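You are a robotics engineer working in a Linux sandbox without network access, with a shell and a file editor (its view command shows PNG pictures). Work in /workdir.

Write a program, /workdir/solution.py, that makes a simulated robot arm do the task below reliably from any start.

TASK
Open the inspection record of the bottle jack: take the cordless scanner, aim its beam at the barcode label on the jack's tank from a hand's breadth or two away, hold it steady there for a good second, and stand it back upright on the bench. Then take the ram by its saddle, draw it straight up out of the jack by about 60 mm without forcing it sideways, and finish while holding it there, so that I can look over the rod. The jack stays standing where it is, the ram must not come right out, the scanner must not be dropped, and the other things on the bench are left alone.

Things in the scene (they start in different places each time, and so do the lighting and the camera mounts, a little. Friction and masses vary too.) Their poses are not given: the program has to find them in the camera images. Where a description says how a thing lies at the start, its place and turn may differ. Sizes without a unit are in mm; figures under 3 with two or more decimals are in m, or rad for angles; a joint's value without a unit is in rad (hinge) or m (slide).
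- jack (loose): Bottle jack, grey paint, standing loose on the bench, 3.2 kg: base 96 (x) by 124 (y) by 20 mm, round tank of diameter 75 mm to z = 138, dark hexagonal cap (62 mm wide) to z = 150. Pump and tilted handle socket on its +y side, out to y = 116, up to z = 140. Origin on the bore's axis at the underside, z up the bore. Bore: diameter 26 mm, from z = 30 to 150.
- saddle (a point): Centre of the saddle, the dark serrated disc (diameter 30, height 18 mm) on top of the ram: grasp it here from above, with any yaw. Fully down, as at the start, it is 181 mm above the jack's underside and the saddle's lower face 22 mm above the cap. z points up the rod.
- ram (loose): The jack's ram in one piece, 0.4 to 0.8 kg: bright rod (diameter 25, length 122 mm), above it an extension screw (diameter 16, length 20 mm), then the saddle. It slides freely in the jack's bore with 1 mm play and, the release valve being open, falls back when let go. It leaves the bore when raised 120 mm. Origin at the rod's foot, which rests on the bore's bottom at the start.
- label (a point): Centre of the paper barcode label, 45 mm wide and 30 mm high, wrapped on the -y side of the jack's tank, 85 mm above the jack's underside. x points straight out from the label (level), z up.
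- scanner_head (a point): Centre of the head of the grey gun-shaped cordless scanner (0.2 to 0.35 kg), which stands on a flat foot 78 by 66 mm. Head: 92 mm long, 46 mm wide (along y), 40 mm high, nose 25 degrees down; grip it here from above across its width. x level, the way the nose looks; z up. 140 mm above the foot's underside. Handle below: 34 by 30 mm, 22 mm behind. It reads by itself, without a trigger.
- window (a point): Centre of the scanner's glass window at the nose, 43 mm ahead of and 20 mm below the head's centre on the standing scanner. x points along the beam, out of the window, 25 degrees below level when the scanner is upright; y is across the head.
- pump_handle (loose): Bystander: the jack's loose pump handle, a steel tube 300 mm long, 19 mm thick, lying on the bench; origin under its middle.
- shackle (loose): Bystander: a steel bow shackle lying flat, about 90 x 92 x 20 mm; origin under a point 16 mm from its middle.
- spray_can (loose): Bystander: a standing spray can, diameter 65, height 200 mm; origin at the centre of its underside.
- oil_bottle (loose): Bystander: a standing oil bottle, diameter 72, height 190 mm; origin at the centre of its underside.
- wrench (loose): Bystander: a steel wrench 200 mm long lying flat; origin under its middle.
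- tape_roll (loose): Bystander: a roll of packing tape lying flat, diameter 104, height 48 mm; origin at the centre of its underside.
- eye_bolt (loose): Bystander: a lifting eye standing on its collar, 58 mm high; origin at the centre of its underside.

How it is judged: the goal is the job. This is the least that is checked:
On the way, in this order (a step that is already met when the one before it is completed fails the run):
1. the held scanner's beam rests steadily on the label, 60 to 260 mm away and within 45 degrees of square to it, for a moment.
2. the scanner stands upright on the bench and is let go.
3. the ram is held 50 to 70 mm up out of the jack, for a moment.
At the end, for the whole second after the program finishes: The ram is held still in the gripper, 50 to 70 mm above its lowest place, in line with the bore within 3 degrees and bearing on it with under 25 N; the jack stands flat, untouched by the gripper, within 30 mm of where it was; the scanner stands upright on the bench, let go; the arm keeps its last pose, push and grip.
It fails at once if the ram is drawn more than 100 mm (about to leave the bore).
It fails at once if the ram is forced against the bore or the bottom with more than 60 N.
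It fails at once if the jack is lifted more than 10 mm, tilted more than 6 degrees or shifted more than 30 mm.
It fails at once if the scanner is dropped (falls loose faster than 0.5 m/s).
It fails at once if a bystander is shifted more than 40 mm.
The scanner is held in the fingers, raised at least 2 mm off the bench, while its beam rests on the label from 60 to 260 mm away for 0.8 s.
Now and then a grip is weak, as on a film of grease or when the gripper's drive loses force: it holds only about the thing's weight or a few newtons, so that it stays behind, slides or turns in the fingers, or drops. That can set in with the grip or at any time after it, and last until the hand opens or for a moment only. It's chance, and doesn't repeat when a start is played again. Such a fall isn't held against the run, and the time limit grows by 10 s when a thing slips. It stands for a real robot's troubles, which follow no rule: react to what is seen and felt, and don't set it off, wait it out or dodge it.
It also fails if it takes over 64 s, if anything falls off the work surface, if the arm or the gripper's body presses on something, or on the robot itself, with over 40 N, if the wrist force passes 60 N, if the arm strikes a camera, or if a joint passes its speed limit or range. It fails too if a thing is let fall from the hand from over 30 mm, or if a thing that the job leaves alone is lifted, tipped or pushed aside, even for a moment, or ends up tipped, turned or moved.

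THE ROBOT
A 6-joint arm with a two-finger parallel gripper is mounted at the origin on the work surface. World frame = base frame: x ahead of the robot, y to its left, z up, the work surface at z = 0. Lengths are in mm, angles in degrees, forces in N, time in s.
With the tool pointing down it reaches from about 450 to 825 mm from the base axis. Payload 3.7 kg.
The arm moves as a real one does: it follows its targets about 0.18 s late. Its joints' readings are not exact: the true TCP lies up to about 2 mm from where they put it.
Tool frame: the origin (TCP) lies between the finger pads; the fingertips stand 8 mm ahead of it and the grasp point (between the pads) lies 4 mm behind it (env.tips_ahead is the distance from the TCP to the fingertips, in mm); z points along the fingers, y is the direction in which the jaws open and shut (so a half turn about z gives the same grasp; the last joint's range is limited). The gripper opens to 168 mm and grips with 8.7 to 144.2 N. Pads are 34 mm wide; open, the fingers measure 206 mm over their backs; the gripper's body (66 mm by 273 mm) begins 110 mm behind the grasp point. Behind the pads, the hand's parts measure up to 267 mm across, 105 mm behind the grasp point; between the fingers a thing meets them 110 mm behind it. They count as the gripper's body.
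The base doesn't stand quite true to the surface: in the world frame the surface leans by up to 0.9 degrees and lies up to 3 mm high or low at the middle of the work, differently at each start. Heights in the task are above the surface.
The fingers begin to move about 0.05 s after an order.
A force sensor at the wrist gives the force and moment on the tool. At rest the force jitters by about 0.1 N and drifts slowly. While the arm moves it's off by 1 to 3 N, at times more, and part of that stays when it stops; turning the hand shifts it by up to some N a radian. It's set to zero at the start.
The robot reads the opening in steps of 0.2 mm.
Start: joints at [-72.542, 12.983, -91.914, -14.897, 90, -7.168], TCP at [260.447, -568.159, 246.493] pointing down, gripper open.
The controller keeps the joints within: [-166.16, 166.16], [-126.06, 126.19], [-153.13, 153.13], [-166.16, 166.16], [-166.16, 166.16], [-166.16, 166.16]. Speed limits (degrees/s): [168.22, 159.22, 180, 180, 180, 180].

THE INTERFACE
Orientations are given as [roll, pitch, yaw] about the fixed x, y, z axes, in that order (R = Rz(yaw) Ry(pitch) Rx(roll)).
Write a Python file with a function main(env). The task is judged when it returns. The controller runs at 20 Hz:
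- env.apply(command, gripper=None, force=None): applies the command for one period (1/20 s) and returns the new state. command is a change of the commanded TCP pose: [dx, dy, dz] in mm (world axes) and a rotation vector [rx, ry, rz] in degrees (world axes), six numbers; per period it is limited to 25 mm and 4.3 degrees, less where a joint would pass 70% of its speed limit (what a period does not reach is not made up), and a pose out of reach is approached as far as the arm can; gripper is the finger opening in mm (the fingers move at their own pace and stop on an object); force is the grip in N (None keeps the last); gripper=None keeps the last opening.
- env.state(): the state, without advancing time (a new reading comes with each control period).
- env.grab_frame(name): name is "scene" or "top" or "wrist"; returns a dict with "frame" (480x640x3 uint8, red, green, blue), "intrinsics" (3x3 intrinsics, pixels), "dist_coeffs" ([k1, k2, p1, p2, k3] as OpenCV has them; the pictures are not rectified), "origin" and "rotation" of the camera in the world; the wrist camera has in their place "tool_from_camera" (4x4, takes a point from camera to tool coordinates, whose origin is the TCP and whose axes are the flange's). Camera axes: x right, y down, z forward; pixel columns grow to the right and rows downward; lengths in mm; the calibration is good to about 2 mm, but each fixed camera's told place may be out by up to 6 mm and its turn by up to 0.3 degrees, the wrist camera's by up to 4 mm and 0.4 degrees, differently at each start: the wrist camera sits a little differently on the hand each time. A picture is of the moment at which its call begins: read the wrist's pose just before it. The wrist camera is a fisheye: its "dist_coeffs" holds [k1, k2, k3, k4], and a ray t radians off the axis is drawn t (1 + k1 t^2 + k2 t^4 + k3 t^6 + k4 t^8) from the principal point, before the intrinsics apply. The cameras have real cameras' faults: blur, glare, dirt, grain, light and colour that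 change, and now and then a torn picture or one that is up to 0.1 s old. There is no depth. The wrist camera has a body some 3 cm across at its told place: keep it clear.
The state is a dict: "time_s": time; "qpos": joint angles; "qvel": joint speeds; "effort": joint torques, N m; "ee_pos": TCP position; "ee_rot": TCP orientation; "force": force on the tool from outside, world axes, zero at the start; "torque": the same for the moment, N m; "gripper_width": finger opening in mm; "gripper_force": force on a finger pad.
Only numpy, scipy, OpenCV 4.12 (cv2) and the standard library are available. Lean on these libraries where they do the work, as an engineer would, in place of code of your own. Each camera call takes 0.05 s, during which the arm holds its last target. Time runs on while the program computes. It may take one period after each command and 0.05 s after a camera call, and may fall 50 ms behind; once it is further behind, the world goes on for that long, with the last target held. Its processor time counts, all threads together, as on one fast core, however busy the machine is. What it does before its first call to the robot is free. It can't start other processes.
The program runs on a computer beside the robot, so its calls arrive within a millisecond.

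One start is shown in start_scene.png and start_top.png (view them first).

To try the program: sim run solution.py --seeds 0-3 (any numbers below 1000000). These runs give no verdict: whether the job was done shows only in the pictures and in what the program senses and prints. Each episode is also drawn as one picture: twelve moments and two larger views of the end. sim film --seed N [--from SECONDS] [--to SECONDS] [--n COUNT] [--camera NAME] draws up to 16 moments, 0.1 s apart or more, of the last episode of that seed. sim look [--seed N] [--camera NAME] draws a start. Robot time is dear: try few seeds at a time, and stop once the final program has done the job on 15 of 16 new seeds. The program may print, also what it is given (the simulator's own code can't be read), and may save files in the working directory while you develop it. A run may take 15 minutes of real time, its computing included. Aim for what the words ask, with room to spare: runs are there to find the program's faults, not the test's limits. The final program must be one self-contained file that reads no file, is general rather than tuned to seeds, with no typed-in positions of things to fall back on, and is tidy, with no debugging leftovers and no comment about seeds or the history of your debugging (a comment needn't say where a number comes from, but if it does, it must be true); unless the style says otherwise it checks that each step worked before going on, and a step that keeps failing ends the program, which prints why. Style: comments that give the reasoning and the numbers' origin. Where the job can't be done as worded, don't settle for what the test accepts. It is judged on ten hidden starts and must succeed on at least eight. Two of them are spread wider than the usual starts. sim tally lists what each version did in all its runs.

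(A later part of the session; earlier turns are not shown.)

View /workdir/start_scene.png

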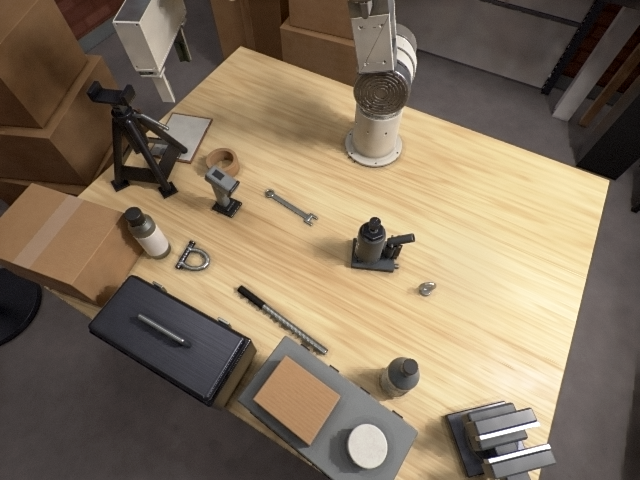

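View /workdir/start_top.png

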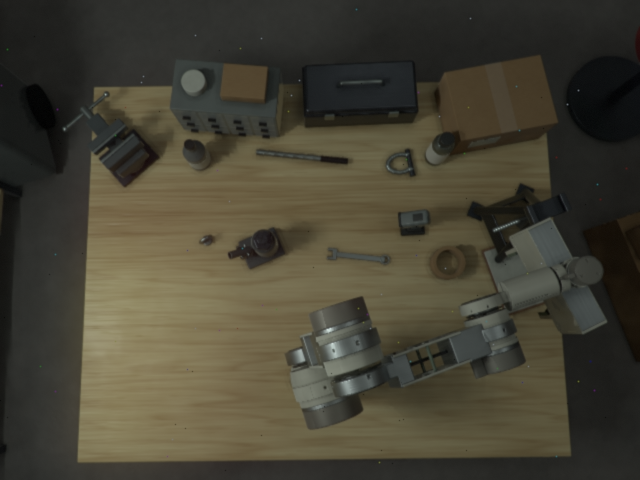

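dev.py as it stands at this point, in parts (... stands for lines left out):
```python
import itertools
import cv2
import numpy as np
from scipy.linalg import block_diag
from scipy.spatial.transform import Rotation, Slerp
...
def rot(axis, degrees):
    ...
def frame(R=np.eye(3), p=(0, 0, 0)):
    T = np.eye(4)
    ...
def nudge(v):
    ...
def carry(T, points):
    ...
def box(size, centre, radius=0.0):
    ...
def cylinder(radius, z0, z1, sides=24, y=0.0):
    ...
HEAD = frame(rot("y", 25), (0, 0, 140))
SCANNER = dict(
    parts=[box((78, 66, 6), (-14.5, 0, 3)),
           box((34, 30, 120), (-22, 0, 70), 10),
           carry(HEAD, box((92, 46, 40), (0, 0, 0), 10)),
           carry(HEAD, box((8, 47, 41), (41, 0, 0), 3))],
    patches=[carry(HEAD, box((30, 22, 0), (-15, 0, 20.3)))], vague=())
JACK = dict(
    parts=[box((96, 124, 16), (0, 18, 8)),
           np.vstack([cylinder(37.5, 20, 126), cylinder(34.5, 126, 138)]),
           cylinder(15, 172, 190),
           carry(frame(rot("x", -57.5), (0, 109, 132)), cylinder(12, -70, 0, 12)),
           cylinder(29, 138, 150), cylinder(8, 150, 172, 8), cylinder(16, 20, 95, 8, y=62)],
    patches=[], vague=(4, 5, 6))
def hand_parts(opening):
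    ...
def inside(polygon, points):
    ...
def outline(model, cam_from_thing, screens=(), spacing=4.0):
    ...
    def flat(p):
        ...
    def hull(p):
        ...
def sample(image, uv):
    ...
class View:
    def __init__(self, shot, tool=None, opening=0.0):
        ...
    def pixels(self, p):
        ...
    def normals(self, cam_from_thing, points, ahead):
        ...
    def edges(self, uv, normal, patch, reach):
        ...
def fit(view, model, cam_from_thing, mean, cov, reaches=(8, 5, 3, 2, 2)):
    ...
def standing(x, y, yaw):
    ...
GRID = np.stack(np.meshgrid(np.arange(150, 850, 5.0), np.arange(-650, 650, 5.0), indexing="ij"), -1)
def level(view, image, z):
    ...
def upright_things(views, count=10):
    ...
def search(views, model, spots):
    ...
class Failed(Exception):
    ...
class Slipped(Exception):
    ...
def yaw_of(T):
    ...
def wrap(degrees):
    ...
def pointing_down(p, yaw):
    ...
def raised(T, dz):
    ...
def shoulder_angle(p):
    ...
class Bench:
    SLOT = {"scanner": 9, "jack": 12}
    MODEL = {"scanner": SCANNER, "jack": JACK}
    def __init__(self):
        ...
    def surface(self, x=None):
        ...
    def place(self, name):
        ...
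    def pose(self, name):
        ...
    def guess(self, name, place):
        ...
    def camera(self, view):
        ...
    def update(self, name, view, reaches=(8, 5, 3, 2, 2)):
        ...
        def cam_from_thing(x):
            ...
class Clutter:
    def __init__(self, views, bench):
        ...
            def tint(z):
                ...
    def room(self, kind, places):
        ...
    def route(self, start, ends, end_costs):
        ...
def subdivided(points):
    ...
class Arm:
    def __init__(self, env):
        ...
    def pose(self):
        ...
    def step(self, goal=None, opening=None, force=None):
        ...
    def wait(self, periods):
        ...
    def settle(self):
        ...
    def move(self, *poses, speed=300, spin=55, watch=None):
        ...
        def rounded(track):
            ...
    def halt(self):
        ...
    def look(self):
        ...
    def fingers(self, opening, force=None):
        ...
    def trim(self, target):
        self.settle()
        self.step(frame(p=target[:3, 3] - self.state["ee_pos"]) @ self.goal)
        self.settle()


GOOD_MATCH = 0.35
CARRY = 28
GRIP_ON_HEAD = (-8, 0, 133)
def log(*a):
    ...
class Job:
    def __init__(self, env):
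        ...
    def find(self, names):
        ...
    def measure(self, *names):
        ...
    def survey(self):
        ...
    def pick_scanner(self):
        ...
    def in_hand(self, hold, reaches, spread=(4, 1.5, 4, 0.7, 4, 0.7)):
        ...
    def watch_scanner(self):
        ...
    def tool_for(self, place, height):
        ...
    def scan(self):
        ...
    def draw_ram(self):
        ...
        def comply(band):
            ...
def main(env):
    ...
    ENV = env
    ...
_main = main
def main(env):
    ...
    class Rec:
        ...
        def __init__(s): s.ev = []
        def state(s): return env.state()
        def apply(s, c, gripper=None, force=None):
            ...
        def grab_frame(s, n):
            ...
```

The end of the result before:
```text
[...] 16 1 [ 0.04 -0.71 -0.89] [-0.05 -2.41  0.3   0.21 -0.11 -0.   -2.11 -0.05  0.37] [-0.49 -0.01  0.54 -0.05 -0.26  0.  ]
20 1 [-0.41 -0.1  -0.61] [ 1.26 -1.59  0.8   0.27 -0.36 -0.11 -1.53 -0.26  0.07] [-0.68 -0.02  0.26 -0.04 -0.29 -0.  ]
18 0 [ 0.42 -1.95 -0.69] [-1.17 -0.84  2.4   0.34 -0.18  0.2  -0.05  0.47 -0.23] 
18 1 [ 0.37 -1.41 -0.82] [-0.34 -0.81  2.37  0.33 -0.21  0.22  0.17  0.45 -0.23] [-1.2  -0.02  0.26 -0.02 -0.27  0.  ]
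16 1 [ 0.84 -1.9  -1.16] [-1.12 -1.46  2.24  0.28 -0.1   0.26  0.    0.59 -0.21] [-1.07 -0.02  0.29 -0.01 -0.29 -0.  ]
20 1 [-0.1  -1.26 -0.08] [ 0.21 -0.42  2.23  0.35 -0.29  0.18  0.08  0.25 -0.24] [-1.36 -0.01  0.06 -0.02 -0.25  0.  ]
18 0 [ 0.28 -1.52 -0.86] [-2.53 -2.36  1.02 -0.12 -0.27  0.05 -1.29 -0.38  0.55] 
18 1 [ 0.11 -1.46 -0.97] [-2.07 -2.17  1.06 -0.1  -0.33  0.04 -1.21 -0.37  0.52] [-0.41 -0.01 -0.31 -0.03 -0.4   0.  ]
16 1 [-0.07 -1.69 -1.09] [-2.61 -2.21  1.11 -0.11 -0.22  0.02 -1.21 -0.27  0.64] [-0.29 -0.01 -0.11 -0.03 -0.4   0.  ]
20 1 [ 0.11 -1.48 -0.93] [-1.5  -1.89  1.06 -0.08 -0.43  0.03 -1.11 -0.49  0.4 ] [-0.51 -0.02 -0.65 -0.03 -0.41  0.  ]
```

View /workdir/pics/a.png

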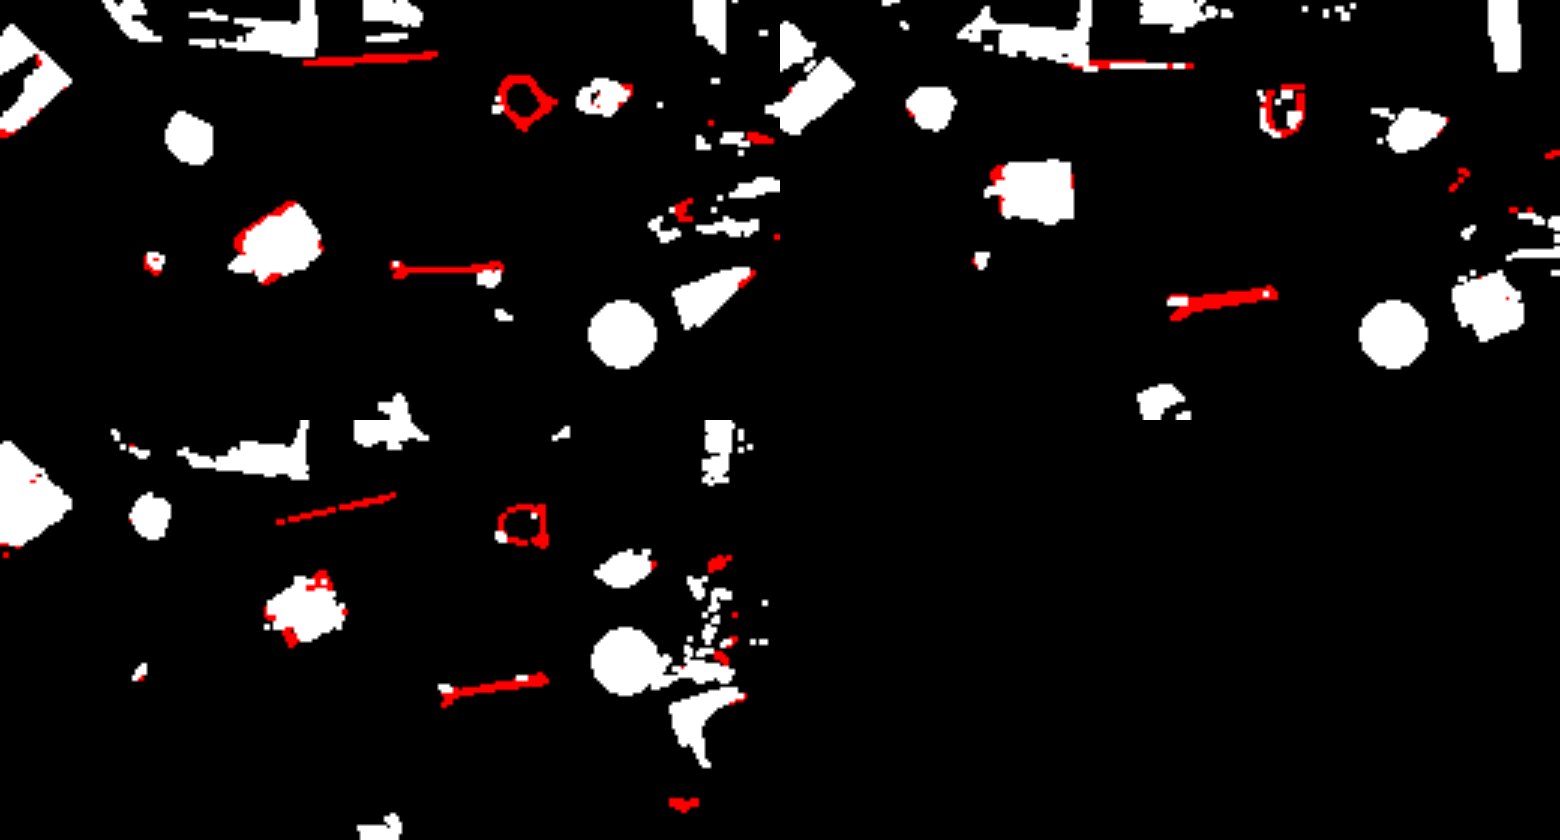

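```bash
cd /workdir; cat > solution.py <<'E'
"""Scan the bottle jack's label, stand the scanner back, then draw the ram up 60 mm.

Seeing: the scanner and the jack are modelled as a few convex parts. Their outlines are
searched for in the two fixed cameras and then fitted to the edges in the wrist camera.

Handling: the wrist camera watches whatever is in the fingers. A thing that slips is set
down, let go and gripped afresh. The saddle is centred, and the ram drawn, by force.

Units: mm, degrees, N, s. Poses are 4x4 matrices; a "place" is (x, y, yaw) on the bench.
Sizes are those of the task's description unless marked as measured.
"""
import itertools

import cv2
import numpy as np
from scipy.linalg import block_diag
from scipy.spatial.transform import Rotation, Slerp

cv2.setNumThreads(1)  # all threads' time is charged, so more of them gain nothing

ATTEMPTS = 4        # grips on one thing before giving up
GOOD_MATCH = 0.4    # share of an outline lying on edges; true fits measured 0.6 to 1
# The foot's height while carrying and scanning. It clears the flat bystanders (20 mm), yet a
# scanner that slides down lands while its head is still between the pads. Upright at this
# height its beam meets the label after (120 + 28 - 85) / sin 25 = 149 mm.
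CARRY_HEIGHT = 28
# The TCP on the scanner: a little behind the head's centre, where the weight is, so that it
# hangs upright even in a weak grip, and a little low, to leave room for sliding.
GRIP_ON_HEAD = (-8, 0, 133)
GRIP_ON_SADDLE = (0, 0, 177)  # the saddle's centre is at 181; the grasp point is 4 behind the TCP
HEAD_WIDTH = 46
SADDLE_WIDTH = 30
DRAW = 60
HIGH = 350          # TCP height above the tallest furniture on the bench (measured: 325)


class Failed(Exception):
    """A step kept failing; the message says why."""


class Slipped(Exception):
    """The thing in the hand is no longer held as it should be."""


# ------------------------------------------------------------------ geometry

def rot(axes, degrees):
    return Rotation.from_euler(axes, degrees, degrees=True).as_matrix()


def frame(R=np.eye(3), p=(0, 0, 0)):
    T = np.eye(4)
    T[:3, :3], T[:3, 3] = R, p
    return T


def nudge(v):
    """The pose given by a shift v[:3] and a rotation vector v[3:6]."""
    return frame(cv2.Rodrigues(np.radians(v[3:6]))[0], v[:3])


def standing(x, y, yaw):
    c, s = np.cos(np.radians(yaw)), np.sin(np.radians(yaw))
    return np.array([[c, -s, 0, x], [s, c, 0, y], [0, 0, 1, 0], [0, 0, 0, 1.0]])


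def pointing_down(p, yaw):
    return frame(rot("xz", (180, yaw)), p)


def raised(T, dz):
    return frame(p=(0, 0, dz)) @ T


def transform(T, points):
    return points @ T[:3, :3].T + T[:3, 3]


def bearing(v):
    return np.degrees(np.arctan2(v[1], v[0]))


def wrap(degrees):
    return (degrees + 180) % 360 - 180


def shoulder_angle(p):
    """Joint 1 for a tool pointing down at p; the wrist is set 78 mm off the arm's plane (measured).

    The last joint is this angle less the tool's yaw.
    """
    return bearing(p) - np.degrees(np.arcsin(78 / np.hypot(p[0], p[1])))


# ------------------------------------------------------------------ shapes

def box(size, centre, radius=0.0):
    """The vertices of a box, its corners rounded by `radius`."""
    corners = np.array(list(itertools.product((-1, 1), repeat=3)), float)
    if not radius:
        return corners * size / 2 + centre
    fan = np.array([d for d in itertools.product((0, 1), repeat=3) if any(d)], float)
    fan *= radius / np.linalg.norm(fan, axis=1, keepdims=True)
    return (corners[:, None] * (np.array(size) / 2 - radius + fan)).reshape(-1, 3) + centre


def cylinder(radius, z0, z1, sides=24, y=0.0):
    angles = np.arange(sides) * 2 * np.pi / sides
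    return np.array([[radius * np.cos(a), y + radius * np.sin(a), z] for z in (z0, z1) for a in angles])


# "parts" give the silhouette, "patches" are dark marks on the surface, and "vague" parts are
# known too roughly to be fitted and only hide others. The details that the description does
# not give (offsets of foot and base, roundings, bezel, display, socket) were measured in wrist
# pictures. The scanner's origin is on the bench under the head's centre.
HEAD = frame(rot("y", 25), (0, 0, 140))
WINDOW = frame(rot("y", 25), (43, 0, 120))
LABEL = frame(rot("z", -90), (0, -37.5, 85))
SCANNER = dict(
    parts=[box((78, 66, 6), (-14.5, 0, 3)),                          # foot
           box((34, 30, 120), (-22, 0, 70), 10),                     # handle
           transform(HEAD, box((92, 46, 40), (0, 0, 0), 10)),        # head
           transform(HEAD, box((8, 47, 41), (41, 0, 0), 3))],        # bezel
    patches=[transform(HEAD, box((30, 22, 0), (-15, 0, 20.3)))],     # display
    vague=[])
JACK = dict(
    parts=[box((96, 124, 16), (0, 18, 8)),                           # base, below its rounded rim
           np.vstack([cylinder(37.5, 20, 126), cylinder(34.5, 126, 138)]),  # tank
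           cylinder(15, 172, 190),                                   # saddle
           transform(frame(rot("x", -57.5), (0, 109, 132)), cylinder(12, -70, 0, 12))],  # socket
    patches=[],
    vague=[cylinder(29, 138, 150), cylinder(8, 150, 172, 8), cylinder(16, 20, 95, 8, y=62)])
MODELS = {"scanner": SCANNER, "jack": JACK}


def hand_parts(opening):
    """The gripper's body and fingers in the tool frame, a little oversize: they block the view."""
    parts = [box((70, 290, 60), (0, 0, -144))]
    for side in (-1, 1):
        parts.append(np.vstack([box((38, 22, 0), (0, side * (opening / 2 + 9), 9)),
                                box((44, 44, 0), (0, side * (opening / 2 + 20), -105))]))
    return parts


def inside(polygon, points):
    edge = np.roll(polygon, -1, 0) - polygon
    offset = points[:, None] - polygon
    return (edge[:, 0] * offset[..., 1] > edge[:, 1] * offset[..., 0]).all(1)


def outline(model, cam_from_thing, screens=(), spacing=4.0):
    """Points on the model's visible outline, in its own frame.

    Also returns for each a point 1 mm further along the outline, and whether it is on a patch.
    `screens` are convex parts, in the camera's frame, that stand in front of the thing.
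    """
    def flat(p):
        return p[:, :2] / np.maximum(p[:, 2:], 1.0)

    def hull(p):
        return cv2.convexHull((1000 * flat(p)).astype(np.float32), returnPoints=False).ravel()

    parts, patches, vague = ([s[hull(transform(cam_from_thing, s))] for s in model[kind]]
                             for kind in ("parts", "patches", "vague"))
    solids = [flat(transform(cam_from_thing, rim)) for rim in parts + vague]
    screens = [flat(s[hull(s)]) for s in screens]
    points, ahead, on_patch = [], [], []
    for i, rim in enumerate(parts + patches):
        side = np.roll(rim, -1, 0) - rim
        length = np.linalg.norm(side, axis=1) + 1e-9
        end = np.cumsum(length)
        s = np.arange(spacing / 2, end[-1], spacing)
        k = np.searchsorted(end, s)
        along = side[k] / length[k, None]
        p = rim[k] + along * (s - end[k] + length[k])[:, None]
        seen = flat(transform(cam_from_thing, p))
        is_patch = i >= len(parts)
        keep = np.ones(len(p), bool)
        for polygon in screens + ([] if is_patch else solids[:i] + solids[i + 1:]):
            keep &= ~inside(polygon, seen)
        points.append(p[keep])
        ahead.append((p + along)[keep])
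        on_patch.append(np.full(keep.sum(), is_patch))
    return np.vstack(points), np.vstack(ahead), np.concatenate(on_patch)


# ------------------------------------------------------------------ pictures

CELL = 5.0  # a map of the bench in front of the arm
GRID = np.stack(np.meshgrid(np.arange(150, 850, CELL), np.arange(-650, 650, CELL), indexing="ij"), -1)
GRID_RADIUS = np.linalg.norm(GRID, axis=2)
WRIST_ROWS = 300  # below about this row the wrist camera sees only the gripper's body


def sample(image, uv):
    return cv2.remap(image, uv.astype(np.float32), None, cv2.INTER_LINEAR, borderMode=cv2.BORDER_REPLICATE)


class View:
    """One picture with its camera. The wrist camera's also needs the tool's pose and opening."""

    def __init__(self, shot, tool=None, opening=0.0):
        self.K, self.dist = np.array(shot["intrinsics"]), np.array(shot["dist_coeffs"])
        self.on_wrist = tool is not None
        if self.on_wrist:
            self.mount = np.array(shot["tool_from_camera"])
            self.pose = tool @ self.mount
            self.screens = [transform(np.linalg.inv(self.mount), part) for part in hand_parts(opening)]
        else:
            self.pose = frame(rot("xyz", shot["rotation"]), shot["origin"])
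            self.screens = []
        # Colours are taken relative to the bench's median colour, which cancels the lighting.
        rgb = cv2.GaussianBlur(shot["frame"].astype(np.float32), (0, 0), 0.7)
        uv = self.grid_pixels(0, GRID[20:-30:4, 50:-50:4]).reshape(-1, 2)
        uv = uv[(uv > 0).all(1) & (uv < (640, WRIST_ROWS if self.on_wrist else 480)).all(1)]
        self.rgb = rgb / (np.median(sample(rgb, uv[None])[0], axis=0) + 1).astype(np.float32)
        # The wood is yellow, so this is about 0.5 on it and near 0 on grey of any brightness.
        self.wood = self.rgb[..., 0] - 0.5 * self.rgb[..., 2]
        self.brightness = np.ascontiguousarray(self.rgb[..., 1])

    def pixels(self, p):
        """Where points given in the camera's frame are drawn."""
        if self.on_wrist:
            r = np.hypot(p[..., 0], p[..., 1]) + 1e-9
            t = np.minimum(np.arctan2(r, p[..., 2]), 1.6)  # the lens law ends at about 90 degrees
            xy = p[..., :2] * (t * np.polyval(np.r_[self.dist[3::-1], 1], t * t) / r)[..., None]
        else:
            xy = p[..., :2] / p[..., 2:]
            if self.dist.any():
                still = np.zeros(3)
                xy = cv2.projectPoints(p.reshape(-1, 3), still, still, np.eye(3), self.dist)[0].reshape(xy.shape)
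        return xy * np.diag(self.K)[:2] + self.K[:2, 2]

    def grid_pixels(self, z, grid=GRID):
        """Where the map's cells, lifted to height z, are drawn."""
        return self.pixels(transform(np.linalg.inv(self.pose), np.dstack([grid, np.full(grid.shape[:2], z)])))

    def normals(self, cam_from_thing, points, ahead):
        """The pixels of outline points and the outward normals there."""
        uv = self.pixels(transform(cam_from_thing, points))
        t = self.pixels(transform(cam_from_thing, ahead)) - uv
        t /= np.linalg.norm(t, axis=1, keepdims=True) + 1e-9
        return uv, np.stack([t[:, 1], -t[:, 0]], 1)

    def edges(self, uv, normal, by_brightness, reach):
        """The offset (px) along each normal to the best rising edge, and its strength (0 to 1)."""
        s = np.arange(-reach - 1, reach + 1.01, 0.5)
        line = uv[:, None] + s[:, None] * normal[:, None]
        profile = np.where(by_brightness[:, None], sample(self.brightness, line), sample(self.wood, line))
        slope = (profile[:, 2:] - profile[:, :-2]) / (np.abs(profile).mean(1, keepdims=True) + 0.1)
        s = s[1:-1]
        k = 1 + np.argmax((slope * np.exp(-0.5 * (s / reach) ** 2))[:, 1:-1], 1)  # nearer is likelier
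        a, b, c = (slope[np.arange(len(k)), k + d] for d in (-1, 0, 1))
        offset = s[k] + 0.5 * np.clip((c - a) / np.maximum(2 * (2 * b - a - c), 1e-6), -1, 1)
        in_picture = (uv > 3).all(1) & (uv < (636, 476)).all(1)
        return offset, np.clip((b - 0.04) / 0.2, 0, 1) * in_picture  # the wood's grain counts for little


def fit(view, model, cam_from_thing, mean, cov, reaches):
    """Iterated Kalman update of the parameters x that place the model at cam_from_thing(x).

    Each round looks for edges within one of `reaches` (px), takes them as good to 1 px and
    plays down outliers. Returns x, its covariance and the share of the outline that matched.
    """
    x, info = mean.copy(), np.linalg.inv(cov)
    for reach in reaches:
        T = cam_from_thing(x)
        points, ahead, on_patch = outline(model, T, view.screens)
        if len(points) < 20:
            return mean, cov, 0.0
        uv, normal = view.normals(T, points, ahead)
        offset, strength = view.edges(uv, normal, on_patch, reach)
        J = np.stack([((view.pixels(transform(cam_from_thing(x + dx), points)) - uv) * normal).sum(1) / 0.01
                      for dx in 0.01 * np.eye(len(x))], 1)
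        step = np.zeros(len(x))
        for scale in (reach, reach / 2, reach / 4):
            weight = strength / (1 + ((offset - J @ step) / scale) ** 2)
            H = info + J.T @ (weight[:, None] * J)
            step = np.linalg.solve(H, J.T @ (weight * offset) + info @ (mean - x))
        x += step
    return x, np.linalg.inv(H), np.mean(strength * (np.abs(offset - J @ step) < 1.2))


def upright_things(views, count):
    """The `count` spots where both fixed cameras best agree on a grey column 150 mm high."""
    columns = []
    for view in views:
        smooth = cv2.GaussianBlur(view.wood, (0, 0), 1.5)
        around = cv2.morphologyEx(smooth, cv2.MORPH_CLOSE, np.ones((51, 51), np.uint8))
        grey = np.clip((around - smooth) / np.maximum(around + 0.15, 0.15), 0, 1)
        columns.append(np.mean([sample(grey, view.grid_pixels(z)) for z in (5, 15, 60, 110, 135, 150)], 0))
    score = cv2.GaussianBlur(np.minimum(*columns), (0, 0), 2)
    peaks = (score == cv2.dilate(score, np.ones((13, 13), np.uint8))) & (GRID_RADIUS > 250)
    return GRID[peaks][np.argsort(-score[peaks])[:count]]


def search(views, model, spots):
    """The score and place, near one of the spots, at which the silhouette best fits all views."""
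    steps = np.arange(-35, 36, 5.0)
    shifts = np.array(list(itertools.product(steps, steps, [0])))
    slopes = []
    for view in views:
        smooth = cv2.GaussianBlur(view.wood, (0, 0), 1.2)
        g = np.dstack([cv2.Sobel(smooth, -1, 1, 0), cv2.Sobel(smooth, -1, 0, 1)]) / 8
        slopes.append(g / (np.linalg.norm(g, axis=2, keepdims=True) + 0.02))
    found = []
    for spot, yaw in itertools.product(spots, range(0, 360, 20)):
        score = 0
        for view, slope in zip(views, slopes):
            to_camera = np.linalg.inv(view.pose)
            T = to_camera @ standing(*spot, yaw)
            points, ahead, on_patch = outline(model, T, spacing=10)
            uv, normal = view.normals(T, points[~on_patch], ahead[~on_patch])
            # Over so small a shift the outline moves in the picture without changing shape.
            middle = view.pixels(transform(to_camera, shifts + (*spot, 70)))
            moved = uv + (middle - middle[len(shifts) // 2])[:, None]
            score = score + (sample(slope, moved) * normal).sum(2).mean(1) / len(views)
        found.append((score.max(), (*(spot + shifts[score.argmax(), :2]), yaw)))
    return max(found)


# ------------------------------------------------------------------ what is where

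class Bench:
    """One Kalman filter over everything that the pictures tell.

    State: the wrist camera's mounting error (6), the surface's height and lean (3), and the
    places of scanner and jack (3 each). Views at different yaws separate the first from the rest.
    """
    SLOT = {"scanner": np.arange(9, 12), "jack": np.arange(12, 15)}

    def __init__(self):
        self.x = np.zeros(15)
        # Standard deviations are about 0.6 of the stated bounds, as for an even spread.
        self.cov = np.diag(np.r_[[2.3] * 3, [0.23] * 3, 2, 0.5, 0.5, np.ones(6)] ** 2)

    def surface(self, x=None):
        """The surface's frame; it leans about the middle of the work, 500 mm ahead."""
        x = self.x if x is None else x
        return nudge(np.r_[500, 0, x[6:9], 0]) @ standing(-500, 0, 0)

    def place(self, name):
        return self.x[self.SLOT[name]]

    def pose(self, name):
        return self.surface() @ standing(*self.place(name))

    def guess(self, name, place):
        """Start afresh from a place that is good to about 10 mm and 10 degrees."""
        k = self.SLOT[name]
        self.x[k] = place
        self.cov[k], self.cov[:, k] = 0, 0
        self.cov[k, k] = 10.0 ** 2

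    def update(self, name, view):
        """Take in a view of the thing standing, if it shows it. Returns whether it did."""
        k = self.SLOT[name]
        to_camera = np.linalg.inv(view.pose)

        def cam_from_thing(x):
            camera = np.linalg.inv(nudge(x)) @ to_camera if view.on_wrist else to_camera
            return nudge(x[15:]) @ camera @ self.surface(x) @ standing(*x[k])

        # Six more parameters stand for this one view's own error of pose.
        noise = np.repeat((0.7, 0.08) if view.on_wrist else (4.0, 0.25), 3)
        cov = block_diag(self.cov, np.diag(noise ** 2))
        if view.on_wrist:
            cov[k[:2], k[:2]] += 1.5 ** 2  # the arm's own error changes from pose to pose
        reaches = (8, 5, 3, 2, 2) if view.on_wrist else (4, 3, 2)
        x, cov, match = fit(view, MODELS[name], cam_from_thing, np.r_[self.x, np.zeros(6)], cov, reaches)
        if match > GOOD_MATCH:
            self.x, self.cov = x[:15], cov[:15, :15]
        return match > GOOD_MATCH


class Clutter:
    """A map of what else is on the bench, and routes for the scanner through it."""

    def __init__(self, views, scanner):
        # A point in space is filled if no view that can see it shows wood there.
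        grey, red = {z: [] for z in (8, 45, 100, 160)}, []
        for view in views:
            hue = np.log((view.rgb[..., 0] + 0.06) / (view.rgb[..., 2] + 0.06))
            black = np.maximum(0, 0.3 - view.brightness)  # darker than any shadow on the wood
            hidden = self.hidden(view, scanner)
            coded = np.clip(128 + 200 * sample(hue, view.grid_pixels(8)), 0, 255).astype(np.uint8)
            wood = (cv2.medianBlur(coded, 45) - 128.0) / 200  # the local hue follows glare and shade
            for z in grey:
                uv = view.grid_pixels(z)
                tint = np.where(sample(hidden, uv) > 0, np.nan, sample(hue, uv) - wood)
                grey[z].append(sample(black, uv) - tint)
                if z == 45:
                    red.append(np.clip(np.nan_to_num(tint), -0.2, 0.2))

        def filled(z, cells):
            mask = np.nan_to_num(np.fmin.reduce(grey[z])) > 0.07
            return cv2.morphologyEx(mask.astype(np.uint8), cv2.MORPH_OPEN, np.ones((cells, cells), np.uint8)) > 0

        # The tape roll is the one thing that is not grey: a ring, 104 across, redder than the wood.
        r = CELL * np.hypot(*np.mgrid[-16:17, -16:17])
        ring, around = (r > 36) & (r < 52), (r > 60) & (r < 80)
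        likeness = cv2.filter2D(np.mean(red, 0), -1, ring / ring.sum() - 0.5 * around / around.sum())
        roll = GRID.reshape(-1, 2)[np.argmax(likeness * (GRID_RADIUS < 780))]
        tall = filled(45, 3) | filled(100, 3) | filled(160, 3) | (np.linalg.norm(GRID - roll, axis=2) < 56)
        self.gap = {kind: CELL * cv2.distanceTransform((~mask).astype(np.uint8), cv2.DIST_L2, 5)
                    for kind, mask in (("any", tall | filled(8, 2)), ("tall", tall))}

    @staticmethod
    def hidden(view, scanner):
        """The pixels that tell nothing about the clutter: the scanner, the hand, the border."""
        mask = np.zeros(view.wood.shape, np.uint8)
        T = np.linalg.inv(view.pose) @ scanner
        for part in [transform(T, p) for p in SCANNER["parts"]] + view.screens:
            cv2.fillConvexPoly(mask, cv2.convexHull(view.pixels(part).astype(np.int32)), 1)
        if view.on_wrist:
            mask[WRIST_ROWS:] = 1
        mask[[0, -1]] = mask[:, [0, -1]] = 1
        return cv2.dilate(mask, np.ones((9, 9), np.uint8)).astype(np.float32)

    def room(self, kind, places):
        """The least gap between the scanner at each place and "any" or the "tall" clutter."""
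        x, y = np.meshgrid(np.linspace(-54, 25, 5), np.linspace(-33, 33, 4))
        shape = (x + 1j * y).ravel()                                   # the foot
        if kind == "tall":
            shape = np.r_[shape, 50 - 23j, 50 + 23j, -8 - 50j, -8 + 50j]  # nose and fingers too
        at = places[..., :1] + 1j * places[..., 1:2] + shape * np.exp(1j * np.radians(places[..., 2:]))
        cell = np.stack([at.imag - GRID[0, 0, 1], at.real - GRID[0, 0, 0]], -1) / CELL
        return sample(self.gap[kind], cell.reshape(-1, len(shape), 2)).min(1).reshape(places.shape[:-1])

    def route(self, start, ends, end_costs):
        """The best of many arcs from the start to one of the ends, as a list of places.

        Costs are in mm of travel. Passing over a flat thing costs a little, since a slipping
        scanner would land on it; coming near a tall one costs a lot.
        """
        s = np.linspace(0, 1, 25)[:, None]
        routes, costs = [], []
        for end, cost in zip(ends, end_costs):
            end = np.r_[end[:2], start[2] + wrap(end[2] - start[2])]
            for dx, dy in itertools.product(range(-200, 201, 50), repeat=2):
                bend = (start + end) / 2 + (dx, dy, 0)
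                routes.append((1 - s) ** 2 * start + 2 * s * (1 - s) * bend + s ** 2 * end)
                costs.append(cost + 0.1 * np.hypot(dx, dy))
        routes = np.array(routes)
        step = np.linalg.norm(np.gradient(routes[..., :2], axis=1), axis=2)
        over = np.clip(1 - self.room("any", routes) / 20, 0, 1)
        near = np.clip(1 - self.room("tall", routes) / 30, 0, 1) ** 2
        radius = np.linalg.norm(routes[..., :2], axis=2)  # the arm was tried down to 275 mm
        cramped = (np.maximum(0, np.maximum(380 - radius, radius - 780)) / 50) ** 2
        costs = np.array(costs) + (step * (1 + 3 * over + 60 * near + 2 * cramped)).sum(1)
        costs += 400 * over[:, -1] + 3000 * near[:, -1] + 100 * cramped[:, -1]
        return routes[np.argmin(costs)]


# ------------------------------------------------------------------ the arm

class Arm:
    """Keeps track of the commanded pose (`goal`), since commands are changes of it."""

    def __init__(self, env):
        self.env = env
        self.state = env.state()
        self.goal = self.pose()

    def pose(self):
        return frame(rot("xyz", self.state["ee_rot"]), self.state["ee_pos"])

    def width(self):
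        return self.state["gripper_width"]

    def step(self, goal=None, opening=None, force=None):
        """One control period."""
        goal = self.goal if goal is None else goal
        shift = goal[:3, 3] - self.goal[:3, 3]
        turn = Rotation.from_matrix(goal[:3, :3] @ self.goal[:3, :3].T).as_rotvec(degrees=True)
        command = np.r_[shift, turn] / max(1, np.linalg.norm(shift) / 25, np.linalg.norm(turn) / 4.3)
        self.state = self.env.apply(command, gripper=opening, force=force)
        self.goal = frame(nudge(command)[:3, :3] @ self.goal[:3, :3], self.goal[:3, 3] + command[:3])

    def wait(self, periods):
        """Hold still; returns the wrist force at the end of the wait."""
        forces = []
        for _ in range(periods):
            self.step()
            forces.append(self.state["force"])
        return np.mean(forces[-3:], 0)

    def settle(self):
        self.wait(5)  # the arm follows 0.18 s late
        for _ in range(15):
            if np.abs(self.state["qvel"]).max() < 0.8:
                break
            self.step()

    def halt(self):
        """Stop where the arm is, not where it was last told to go."""
        self.step(self.pose())

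    def move(self, *poses, speed=300, spin=65, watch=None):
        """Move through the poses. `watch` takes a picture after each step, which doubles the period."""
        poses = [self.goal, *poses]
        points = np.array([T[:3, 3] for T in poses])
        turns = Rotation.from_matrix([T[:3, :3] for T in poses])
        legs = np.maximum(np.linalg.norm(np.diff(points, axis=0), axis=1) / speed,
                          np.degrees((turns[1:] * turns[:-1].inv()).magnitude()) / spin)
        times = np.r_[0, np.cumsum(legs + 1e-6)]
        period = 0.1 if watch else 0.05
        t = np.r_[np.arange(0, times[-1], period), times[-1]]
        # Averaging the constant-speed track over 0.4 s rounds its corners, its start and its stop.
        window = np.hanning(round(0.4 / period) + 2)[1:-1]

        def rounded(track):
            return np.convolve(np.pad(track, len(window) - 1, "edge"), window / window.sum(), "valid")[1:]

        path = np.stack([rounded(np.interp(t, times, axis)) for axis in points.T], 1)
        for R, p in zip(Slerp(times, turns)(np.clip(rounded(t), 0, times[-1])).as_matrix(), path):
            self.step(frame(R, p))
            if watch:
                watch()

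    def travel(self, *poses):
        """Move through far-apart poses, turning the way that keeps the last joint in its range."""
        def wrist(T):
            return wrap(bearing(T[:3, 0]) - shoulder_angle(T[:3, 3]))

        way = []
        for a, b in zip((self.goal, *poses), poses):
            if abs(wrist(b) - wrist(a)) > 90:
                p = (a[:3, 3] + b[:3, 3]) / 2
                way.append(pointing_down(p, shoulder_angle(p) + (wrist(a) + wrist(b)) / 2))
            way.append(b)
        self.move(*way)

    def approach(self, grasp, from_above):
        """Go down to a grasp with the fingers open; returns the force read with nothing touched."""
        before = self.state["force"][2]

        def guard():
            self.state = self.env.state()
            if self.state["force"][2] - before > 12:  # well above the 5 N that moving shows
                self.halt()
                self.move(raised(self.goal, 30))
                raise Slipped("the fingers met something on the way down")

        self.move(raised(grasp, from_above), grasp, speed=100, watch=lambda: (self.step(), guard()))
        self.settle()
        self.step(frame(p=grasp[:3, 3] - self.state["ee_pos"]) @ self.goal)  # take out the arm's sag
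        return self.wait(7)

    def fingers(self, opening, force=None):
        """Move the fingers and wait until they stop."""
        self.step(opening=opening, force=force)
        self.wait(2)
        for _ in range(40):
            before = self.width()
            self.step()
            if abs(self.width() - before) < 0.3:
                break

    def look(self):
        self.state = self.env.state()
        return View(self.env.grab_frame("wrist"), self.pose(), self.width())

    def lower(self, gap):
        """Lower the held thing until it is felt to land.

        gap() takes a picture and returns how far the thing is yet to go at the commanded pose,
        or None if it has left the fingers. The last few mm go at 6 mm/s, so that the arm's lag
        builds up no more than about 10 N.
        """
        free = self.wait(3)[2]
        creeping = 0
        for _ in range(60):
            left = gap()
            if left is None:
                break
            if self.state["force"][2] - free > (2.0 if left < 8 else 7.0):
                self.halt()
                if self.wait(4)[2] - free > 1.5:  # still there at rest: contact, not the motion
                    return
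            # A thing in a weak grip gives way with hardly any force, so the creep has an end.
            creeping += left < 3
            if creeping > 13:
                break
            self.step(raised(self.goal, -np.clip(0.4 * (left - 4), 0.6, 6)))
        self.halt()


# ------------------------------------------------------------------ things in the hand

class HeldScanner:
    """Follows the scanner's pose in the tool frame (`pose`) in the wrist camera."""

    def __init__(self, arm, bench):
        self.arm, self.bench = arm, bench
        self.gripped = np.linalg.inv(arm.pose()) @ bench.pose("scanner")
        self.gripped[1, 3] = 0  # closing has centred it between the pads
        self.pose = self.gripped
        self.doubts = 0

    def lost(self):
        return abs(self.arm.width() - HEAD_WIDTH) > 4

    def look(self, starts=((0, 0, 0, 0, 0, 0),)):
        """Refit from the last pose, nudged by each of `starts`. Returns whether it was seen."""
        view = self.arm.look()
        to_camera = np.linalg.inv(view.mount @ nudge(self.bench.x))
        cov = np.diag(np.array([4, 1, 6, 0.5, 4, 0.5]) ** 2)  # flat pads allow x, z and pitch
        x, _, match = max((fit(view, SCANNER, lambda x: to_camera @ nudge(x) @ self.pose,
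                               np.array(start, float), cov, (5, 3, 2)) for start in starts),
                          key=lambda result: result[2])
        if match > GOOD_MATCH:
            self.pose = nudge(x) @ self.pose
        return match > GOOD_MATCH

    def recover(self):
        """Find it again after a slip, when it may have slid or turned far between two pictures."""
        self.look([(0, 0, dz, 0, pitch, 0) for dz in (0, 12, 24) for pitch in (0, -10, 10, -20, 20)])

    def watch(self):
        """Raise Slipped if it has moved in the fingers."""
        seen = self.look()
        # The foot's shift shows both sliding (z) and turning (x). In a firm grip it was measured
        # to wander by up to 3 and 5 mm, so small excesses must repeat before they count.
        dx, _, dz = np.abs(self.pose[:3, 3] - self.gripped[:3, 3])
        excess = max(dx / 8, dz / 6)
        self.doubts = self.doubts + 1 if excess > 1 or not seen else 0
        if self.lost() or excess > 2 or self.doubts >= 2:
            raise Slipped("the scanner moved in the fingers")

    def on_bench(self, tool):
        """Its place, the height of its foot and its tilt, with the tool at the given pose."""
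        T = np.linalg.inv(self.bench.surface()) @ tool @ self.pose
        return np.r_[T[:2, 3], bearing(T[:3, 1]) - 90], T[2, 3], np.degrees(np.arccos(min(1, T[2, 2])))

    def tool_for(self, place, height):
        """The tool pose that has it upright over a place."""
        return self.bench.surface() @ raised(standing(*place), height) @ np.linalg.inv(self.pose)

    def beam(self):
        """Where the beam meets the label's plane (across, up), its length and its angle off square."""
        T = np.linalg.inv(self.bench.pose("jack") @ LABEL) @ self.arm.pose() @ self.pose @ WINDOW
        length = -T[0, 3] / T[0, 0]
        return (*(T[1:3, 3] + length * T[1:3, 0]), length, np.degrees(np.arccos(-T[0, 0])))


class HeldRam:
    """Follows how far the saddle has slid down the pads (`slide`) in the wrist camera.

    The rim of its top face, on the side away from the camera, shows dark against the bench
    and moves by about half a pixel per mm.
    """

    def __init__(self, arm, bench):
        self.arm, self.bench = arm, bench
        self.gripped_width = arm.width()
        self.depth = GRIP_ON_SADDLE[2] - 190.0  # the top face's z in the tool frame
        self.look(6)
        self.look(3)
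        self.gripped_depth = self.depth
        self.doubts = 0

    @property
    def slide(self):
        return self.depth - self.gripped_depth

    def lost(self):
        return self.arm.width() < SADDLE_WIDTH - 3

    def look(self, reach):
        view = self.arm.look()
        to_camera = np.linalg.inv(view.mount @ nudge(self.bench.x))
        angle = np.radians(np.linspace(150, 210, 13))
        rim = np.stack([15 * np.cos(angle), 15 * np.sin(angle), np.full(13, self.depth)], 1)
        uv, normal = view.normals(to_camera, rim, transform(standing(0, 0, 2), rim))
        per_mm = ((view.pixels(transform(to_camera, rim + (0, 0, 1))) - uv) * normal).sum(1)
        for reach in (reach, 12):  # look further only if the rim has gone from where it was
            offset, strength = view.edges(uv, normal, np.full(13, True), reach)
            clear = strength > 0.5
            if clear.sum() >= 6:
                self.depth += np.median((offset / per_mm)[clear])
                return

    def watch(self):
        """Raise Slipped if it has slid by half the 10 mm that the height may be out."""
        self.look(3)
        # The soft pads also sink further as less of the saddle is left between them.
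        moved = self.slide > 5 or self.arm.width() < self.gripped_width - 0.6
        self.doubts = self.doubts + 1 if moved else 0
        if self.lost() or self.doubts >= 2:
            raise Slipped("the saddle slid in the fingers")


# ------------------------------------------------------------------ the job

class Job:
    def __init__(self, env):
        self.env, self.arm, self.bench = env, Arm(env), Bench()
        self.clutter = None

    def say(self, text):
        print(f"{self.arm.state['time_s']:5.1f} s  {text}")

    def measure(self, *names):
        """Refine the things' places with the wrist camera. Returns the view, or None if one is not seen."""
        self.arm.settle()
        for _ in range(3):  # a picture may be torn or stale
            view = self.arm.look()
            names = [name for name in names if not self.bench.update(name, view)]
            if not names:
                return view
        return None

    def survey(self):
        """Find scanner and jack in the fixed cameras, confirm them from above, and map the clutter."""
        arm, bench = self.arm, self.bench
        arm.step(opening=168)
        for attempt, spots_tried in enumerate((12, 24, 24)):
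            high = raised(arm.goal, HIGH - arm.goal[2, 3])
            if attempt:  # the arm may be in the fixed cameras' way: swing it to the side
                high, rising = pointing_down((0, -450, HIGH), -90), high
                arm.travel(rising, pointing_down((350, -350, HIGH), -50), high)
                arm.settle()
            views = [View(self.env.grab_frame(name)) for name in ("scene", "top")]
            spots = upright_things(views, spots_tried)
            found = {name: search(views, model, spots) for name, model in MODELS.items()}
            # True places were measured to score 0.5 to 0.7, false ones up to 0.49.
            if min(score for score, _ in found.values()) < (0.5, 0.45, 0.4)[attempt]:
                continue
            for name, (_, place) in found.items():
                bench.guess(name, place)
                for view in views:
                    bench.update(name, view)
            # From midway, facing outwards, the fisheye has one thing on either side.
            scanner, jack = bench.place("scanner")[:2], bench.place("jack")[:2]
            middle, yaw = (scanner + jack) / 2, bearing(jack - scanner) - 90
            yaw += 180 * (abs(wrap(yaw - bearing(middle))) > 90)
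            post = pointing_down((*middle, 270), yaw) @ frame(p=(-30, 0, 0))
            nearly = pointing_down((*(0.7 * post[:2, 3] + 0.3 * high[:2, 3]), HIGH), yaw)
            arm.travel(high, nearly, post)
            view = self.measure("scanner", "jack")
            if view:
                self.clutter = Clutter(views + [view], bench.pose("scanner"))
                self.say(f"scanner at {bench.place('scanner').round()}, jack at {bench.place('jack').round()}")
                return
        raise Failed("the scanner and the jack were not both found standing on the bench")

    # ---- the scanner

    def route_to_label(self):
        """A route to a place from which the upright scanner's beam meets the label's centre."""
        label = (standing(*self.bench.place("jack")) @ LABEL)[:3]
        distance = 43 + (120 + CARRY_HEIGHT - 85) / np.tan(np.radians(25))
        # 24 degrees aside and the beam's own 25 down make 34 off square, of the 45 allowed.
        asides = np.arange(-24, 25, 4)
        ends = [(*(label[:, 3] + distance * rot("z", aside) @ label[:, 0])[:2], bearing(label[:, 0]) + 180 + aside)
                for aside in asides]
        return self.clutter.route(self.bench.place("scanner"), ends, 0.25 * asides ** 2)

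    def grip_scanner(self, route):
        """Grip the head so that the last joint can follow the route."""
        arm, bench = self.arm, self.bench
        # Behind the scanner the camera sees its foot, which shows a slip best.
        wrist = np.unwrap([wrap(place[2] + 180 - shoulder_angle(place)) for place in route], period=360)
        grip = pointing_down(GRIP_ON_HEAD, 180 if np.abs(wrist).max() < 150 else 0)
        arm.step(opening=100)
        arm.travel(raised(bench.pose("scanner") @ grip, 100) @ frame(p=(-15, 0, 0)))
        if not self.measure("scanner"):
            raise Failed("the scanner is not seen standing where it should be")
        arm.step(opening=HEAD_WIDTH + 18)
        arm.approach(bench.pose("scanner") @ grip, 60)
        arm.fingers(HEAD_WIDTH + 4, 10)  # the last few mm gently: it is easily knocked over
        arm.fingers(HEAD_WIDTH - 10)
        arm.step(force=30)
        arm.wait(3)
        return HeldScanner(arm, bench)

    def carry(self, held, route):
        self.arm.move(*[held.tool_for(place, CARRY_HEIGHT) for place in route], speed=120, spin=35, watch=held.watch)

    def read_label(self, held):
        """Hold still for 1.5 s after the arm has settled, and check where the beam lay."""
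        beams = []
        for _ in range(19):
            self.arm.step()
            held.watch()
            beams.append(held.beam())
        across, up, length, angle = np.median(beams[4:], 0)
        if abs(across) > 14 or abs(up) > 9:  # the label is 45 by 30
            raise Slipped("the beam was too near the label's edge")
        self.say(f"beam held on the label from {length:.0f} mm, {angle:.0f} degrees off square, "
                 f"{np.hypot(across, up):.0f} mm from its centre")

    def after_slip(self, held, route):
        """Stop, and get a scanner that is still in the fingers upright and over bare wood."""
        arm = self.arm
        arm.halt()
        for _ in range(2):
            arm.wait(4)
            if held.lost():
                return
            held.recover()
            place, height, tilt = held.on_bench(arm.pose())
            if height > 15 and self.clutter.room("any", place) < 3:
                bare = route[self.clutter.room("any", route) > 8]
                if len(bare):
                    place = bare[np.argmin(np.linalg.norm(bare[:, :2] - place[:2], axis=1))]
                    height = CARRY_HEIGHT
                    arm.move(held.tool_for(held.on_bench(arm.pose())[0], height), speed=80)
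            elif tilt < 3:
                return
            arm.move(held.tool_for(place, max(height, 2)), speed=80, spin=30)

    def stand_scanner(self, held):
        """Lower the scanner on to the bench, let go, and check from above that it stands."""
        arm, bench = self.arm, self.bench

        def gap():
            held.look()
            return None if held.lost() else held.on_bench(arm.goal)[1]

        arm.step(force=15)  # so light a grip gives way long before a harmful force builds up
        arm.lower(gap)
        bench.guess("scanner", held.on_bench(arm.pose())[0])
        arm.fingers(HEAD_WIDTH + 20)
        above = pointing_down((*arm.goal[:2, 3], 240), bearing(arm.goal[:3, 1]) + 90)
        arm.move(raised(arm.goal, 50), above, speed=200)
        arm.step(opening=100)
        if not self.measure("scanner"):
            self.say("the scanner is not where it was let go: looking for it")
            self.survey()

    def scan_label(self):
        """Pick the scanner up, read the label, and stand the scanner back where it was."""
        home = self.bench.place("scanner")
        read = False
        for _ in range(ATTEMPTS):
            start = self.bench.place("scanner")
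            route = self.clutter.route(start, [home], [0]) if read else self.route_to_label()
            try:
                held = self.grip_scanner(route)
            except Slipped as trouble:
                self.say(trouble)
                continue
            route += np.linspace(1, 0, len(route))[:, None] * (self.bench.place("scanner") - start)
            try:
                self.arm.move(held.tool_for(route[0], CARRY_HEIGHT), speed=60, watch=held.watch)
                self.carry(held, route)
                if not read:
                    self.read_label(held)
                    read = True
                    route = self.clutter.route(route[-1], [home], [0])
                    self.carry(held, route)
                self.arm.wait(3)
                bare = True
            except Slipped as trouble:
                self.say(f"{trouble}: setting it down")
                self.after_slip(held, route)
                bare = False
            self.stand_scanner(held)
            # After a slip it may stay where it was set down, unless that is on top of something.
            if read and (bare or self.clutter.room("any", self.bench.place("scanner")) > 0):
                self.say(f"scanner stands at {self.bench.place('scanner').round()}")
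                return
        raise Failed(f"the scanner could not be held in {ATTEMPTS} grips")

    # ---- the ram

    def yielding(self, free, band):
        """A small sideways step that gives way to the force beyond `band`.

        Arm and jack were measured to yield about 1 mm per 3.5 N, so this gain takes out a
        quarter of the force per step, which is stable with the arm's lag.
        """
        push = (self.arm.state["force"] - free) * (1, 1, 0)
        size = np.linalg.norm(push)
        return push / (size + 1e-9) * np.clip(0.07 * (size - band), 0, 0.4)

    def grip_saddle(self, yaw):
        """Close on the saddle; returns the force read with nothing touched.

        About 10 N sideways at the saddle would tip the jack (37 N x 48 mm / 181 mm), so the
        fingers close slowly and pause while the hand gives way to whichever touches first.
        """
        arm, bench = self.arm, self.bench
        arm.travel(pointing_down((*bench.place("jack")[:2], 230), yaw) @ frame(p=(-10, 0, 0)))
        if not self.measure("jack"):
            raise Failed("the jack is not seen standing where it should be")
        arm.step(opening=SADDLE_WIDTH + 16)
        grip = pointing_down(GRIP_ON_SADDLE, yaw - bench.place("jack")[2])
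        free = arm.approach(bench.pose("jack") @ grip, 35)
        opening = SADDLE_WIDTH + 9
        for _ in range(90):
            give = self.yielding(free, 0.6)
            if np.linalg.norm(give) < 0.05:
                opening -= 0.5
            arm.step(frame(p=give) @ arm.goal, opening, 10)
            if opening < SADDLE_WIDTH - 2:
                break
        for force in np.linspace(15, 50, 8):  # 50 N holds the ram's 8 N several times over
            arm.step(frame(p=self.yielding(free, 1.0)) @ arm.goal, SADDLE_WIDTH - 10, force)
        arm.wait(2)
        return free

    def pull_ram(self, held, free, bottom):
        """Draw the ram along the bore at 25 mm/s, then hold it for a second and check the hold."""
        arm = self.arm
        axis = self.bench.surface()[:3, 2]
        loads = []
        for rise in np.diff(np.r_[0, 1, np.linspace(3, DRAW - 3, 23), DRAW - 1, [DRAW] * 11]):
            # The sensor is out by up to 2 N or so while moving: only more than that is yielded to.
            arm.step(frame(p=rise * axis + self.yielding(free, 2.0)) @ arm.goal)
            held.watch()
            loads.append(arm.state["force"] - free)
            if np.linalg.norm(loads[-1]) > 20:  # more than twice its weight
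                raise Slipped("the ram binds in the bore")
        height = arm.state["ee_pos"][2] - bottom - held.slide
        load = np.mean(loads[-4:], 0)
        sideways, weight = np.hypot(*load[:2]), -load[2]
        if abs(height - DRAW) > 6 or weight < 1.5 or sideways > 6:
            raise Slipped("the ram does not hang freely at the right height")
        self.say(f"ram held {height:.0f} mm up, weighing {weight:.1f} N, with {sideways:.1f} N sideways")

    def draw_ram(self):
        arm, bench = self.arm, self.bench
        jack = bench.place("jack")
        # With any of these yaws the pump is not behind the saddle as the wrist camera sees it.
        yaw = min(jack[2] + np.array([0, 90, 180]), key=lambda yaw: abs(wrap(yaw - shoulder_angle(jack))))
        # A view from the side, on the way there, shows the saddle's outline and the jack's lean.
        arm.step(opening=120)
        aside = pointing_down((*jack[:2], 250), yaw) @ frame(p=(0, 110, 0))
        arm.travel(aside)
        self.measure("jack")
        for attempt in range(ATTEMPTS):
            held = None
            try:
                # Each new grip takes another part of the saddle and has another background.
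                free = self.grip_saddle(yaw + 15 * attempt)
                bottom = arm.state["ee_pos"][2]
                held = HeldRam(arm, bench)
                self.pull_ram(held, free, bottom)
                return
            except Slipped as trouble:
                self.say(f"{trouble}: letting go to grip again")
            if held:
                def gap():
                    held.look(3)
                    return None if held.lost() else arm.goal[2, 3] - bottom - held.slide

                arm.halt()
                arm.step(force=20)
                arm.lower(gap)
            arm.fingers(70)
            arm.move(raised(arm.goal, max(0, 230 - arm.goal[2, 3])))
            arm.step(opening=120)
        raise Failed(f"the ram could not be held up in {ATTEMPTS} grips")


def main(env):
    job = Job(env)
    try:
        job.survey()
        job.scan_label()
        job.draw_ram()
    except Failed as why:
        job.say(f"giving up: {why}")
E
python3 - <<'E'
s=open('/workdir/solution.py').read()
old=s[s.index("        before = self.state[\"force\"][2]\n\n        def guard"):s.index("        self.settle()\n        self.step(frame(p=grasp")]
new='''        before = self.state["force"][2]

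        def guard():
            self.step()
            if self.state["force"][2] - before > 12:  # well above the 5 N that moving shows
                self.halt()
                self.move(raised(self.goal, 30))
                raise Slipped("the fingers met something on the way down")

        self.move(raised(grasp, from_above), grasp, speed=100, watch=guard)
'''
s=s.replace(old,new).replace("`watch` takes a picture after each step, which doubles the period.","`watch` is called after each step and takes one more period.")
open('/workdir/solution.py','w').write(s)
E
cat > rec.py <<'E'

_main = main
def main(env):
    import pickle, time
    np.set_printoptions(suppress=True, linewidth=200, precision=2)
    T = []
    def tr(*a): T.append(' '.join(str(x) for x in (round(env.state()['time_s'], 2),) + a))
    g = globals(); _fit = g['fit']; last = {}
    def fit2(*a):
        r = _fit(*a); last['m'] = round(float(r[2]), 2)
        if len(r[0]) > 6: tr('fit', last['m'], r[0][:15])
        return r
    g['fit'] = fit2
    _search = g['search']
    def s2(*a):
        r = _search(*a); tr('search', r); return r
    g['search'] = s2
    l1 = HeldScanner.look
    def look1(s, *a):
        r = l1(s, *a); st = s.arm.state
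        tr('S', last['m'], s.pose[:3, 3] - s.gripped[:3, 3], np.array(s.on_bench(s.arm.pose())[1:]), round(st['gripper_width'], 1), round(st['gripper_force'], 1), st['force'], st['ee_pos']); return r
    HeldScanner.look = look1
    l2 = HeldRam.look
    def look2(s, *a):
        l2(s, *a); st = s.arm.state
        tr('R', round(s.depth, 1), round(st['gripper_width'], 1), round(st['gripper_force'], 1), st['force'], st['ee_pos'])
    HeldRam.look = look2
    r0 = Clutter.route
    def route(s, *a):
        r = r0(s, *a); tr('route', r[[0, 12, -1]].round().ravel(), s.room('any', r).round(), s.room('tall', r).min()); return r
    Clutter.route = route
    class Rec:
        tips_ahead = env.tips_ahead
        def __init__(s): s.ev = []
        def state(s): return env.state()
        def apply(s, c, gripper=None, force=None):
            st = env.apply(c, gripper=gripper, force=force); s.ev.append(('a', st, c, gripper, force)); return st
        def grab_frame(s, n):
            st = env.state(); f = env.grab_frame(n); s.ev.append((n, st, f)); return f
    r = Rec()
    try: _main(r)
    finally:
        r.ev = [e if e[0] == 'a' else (e[0], e[1], dict(e[2], frame=cv2.imencode('.jpg', e[2]['frame'][:340 if e[0]=='wrist' else 480], [1, 95, cv2.IMWRITE_JPEG_SAMPLING_FACTOR, cv2.IMWRITE_JPEG_SAMPLING_FACTOR_444])[1])) for e in r.ev]
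        fn = 'data/r_%d' % (time.time() * 1000 % 1e8); open(fn + '.txt', 'w').write('\n'.join(T)); pickle.dump(r.ev, open(fn + '.pkl', 'wb')); print('REC', fn)
E
cat solution.py rec.py > dev.py;  sim run dev.py --seeds 2-5
```

```text
seed 2: ran (33.12 s, 2.17 s of it while the program computed)
  peaks (forces smoothed over 0.04 s; joint_speed as a share of its limit): {'wrist_N': 10.82, 'joint_speed': 0.31}
  printed:
      4.7 s  scanner at [ 457. -329.   65.], jack at [457.  83.  -6.]
     15.1 s  beam held on the label from 152 mm, 26 degrees off square, 3 mm from its centre
     20.8 s  scanner stands at [ 457. -331.   65.]
     31.7 s  ram held 60 mm up, weighing 4.6 N, with 0.4 N sideways
    REC data/r_23414318
seed 3: ran (32.84 s, 1.54 s of it while the program computed)
  peaks (forces smoothed over 0.04 s; joint_speed as a share of its limit): {'wrist_N': 13.83, 'joint_speed': 0.3}
  printed:
      3.9 s  scanner at [ 441. -413.   92.], jack at [453.  57.  20.]
     14.3 s  beam held on the label from 151 mm, 26 degrees off square, 3 mm from its centre
     20.8 s  scanner stands at [ 440. -416. -269.]
     31.3 s  ram held 60 mm up, weighing 7.6 N, with 1.4 N sideways
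    REC data/r_23413968
seed 4: ran (32.71 s, 1.86 s of it while the program computed)
  peaks (forces smoothed over 0.04 s; joint_speed as a share of its limit): {'wrist_N': 12.11, 'joint_speed': 0.33}
  printed:
      4.6 s  scanner at [ 601. -279.   89.], jack at [473. 138.  -7.]
     15.2 s  beam held on the label from 152 mm, 26 degrees off square, 3 mm from its centre
     21.1 s  scanner stands at [ 602. -279.   89.]
     31.2 s  ram held 60 mm up, weighing 7.9 N, with 0.6 N sideways
    REC data/r_23414436
seed 5: ran (30.57 s, 1.57 s of it while the program computed)
  peaks (forces smoothed over 0.04 s; joint_speed as a share of its limit): {'wrist_N': 8.63, 'joint_speed': 0.31}
  printed:
      4.3 s  scanner at [ 495. -233.   71.], jack at [557.  66.   4.]
     13.5 s  beam held on the label from 153 mm, 25 degrees off square, 1 mm from its centre
     18.5 s  scanner stands at [ 495. -235.   71.]
     29.1 s  ram held 60 mm up, weighing 4.1 N, with 0.3 N sideways
    REC data/r_23404178
seed 2 drawn, picture: /workdir/pics/film_21_2.png
seed 3 drawn, picture: /workdir/pics/film_21_3.png
seed 4 drawn, picture: /workdir/pics/film_21_4.png
seed 5 drawn, picture: /workdir/pics/film_21_5.png
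4 run
```

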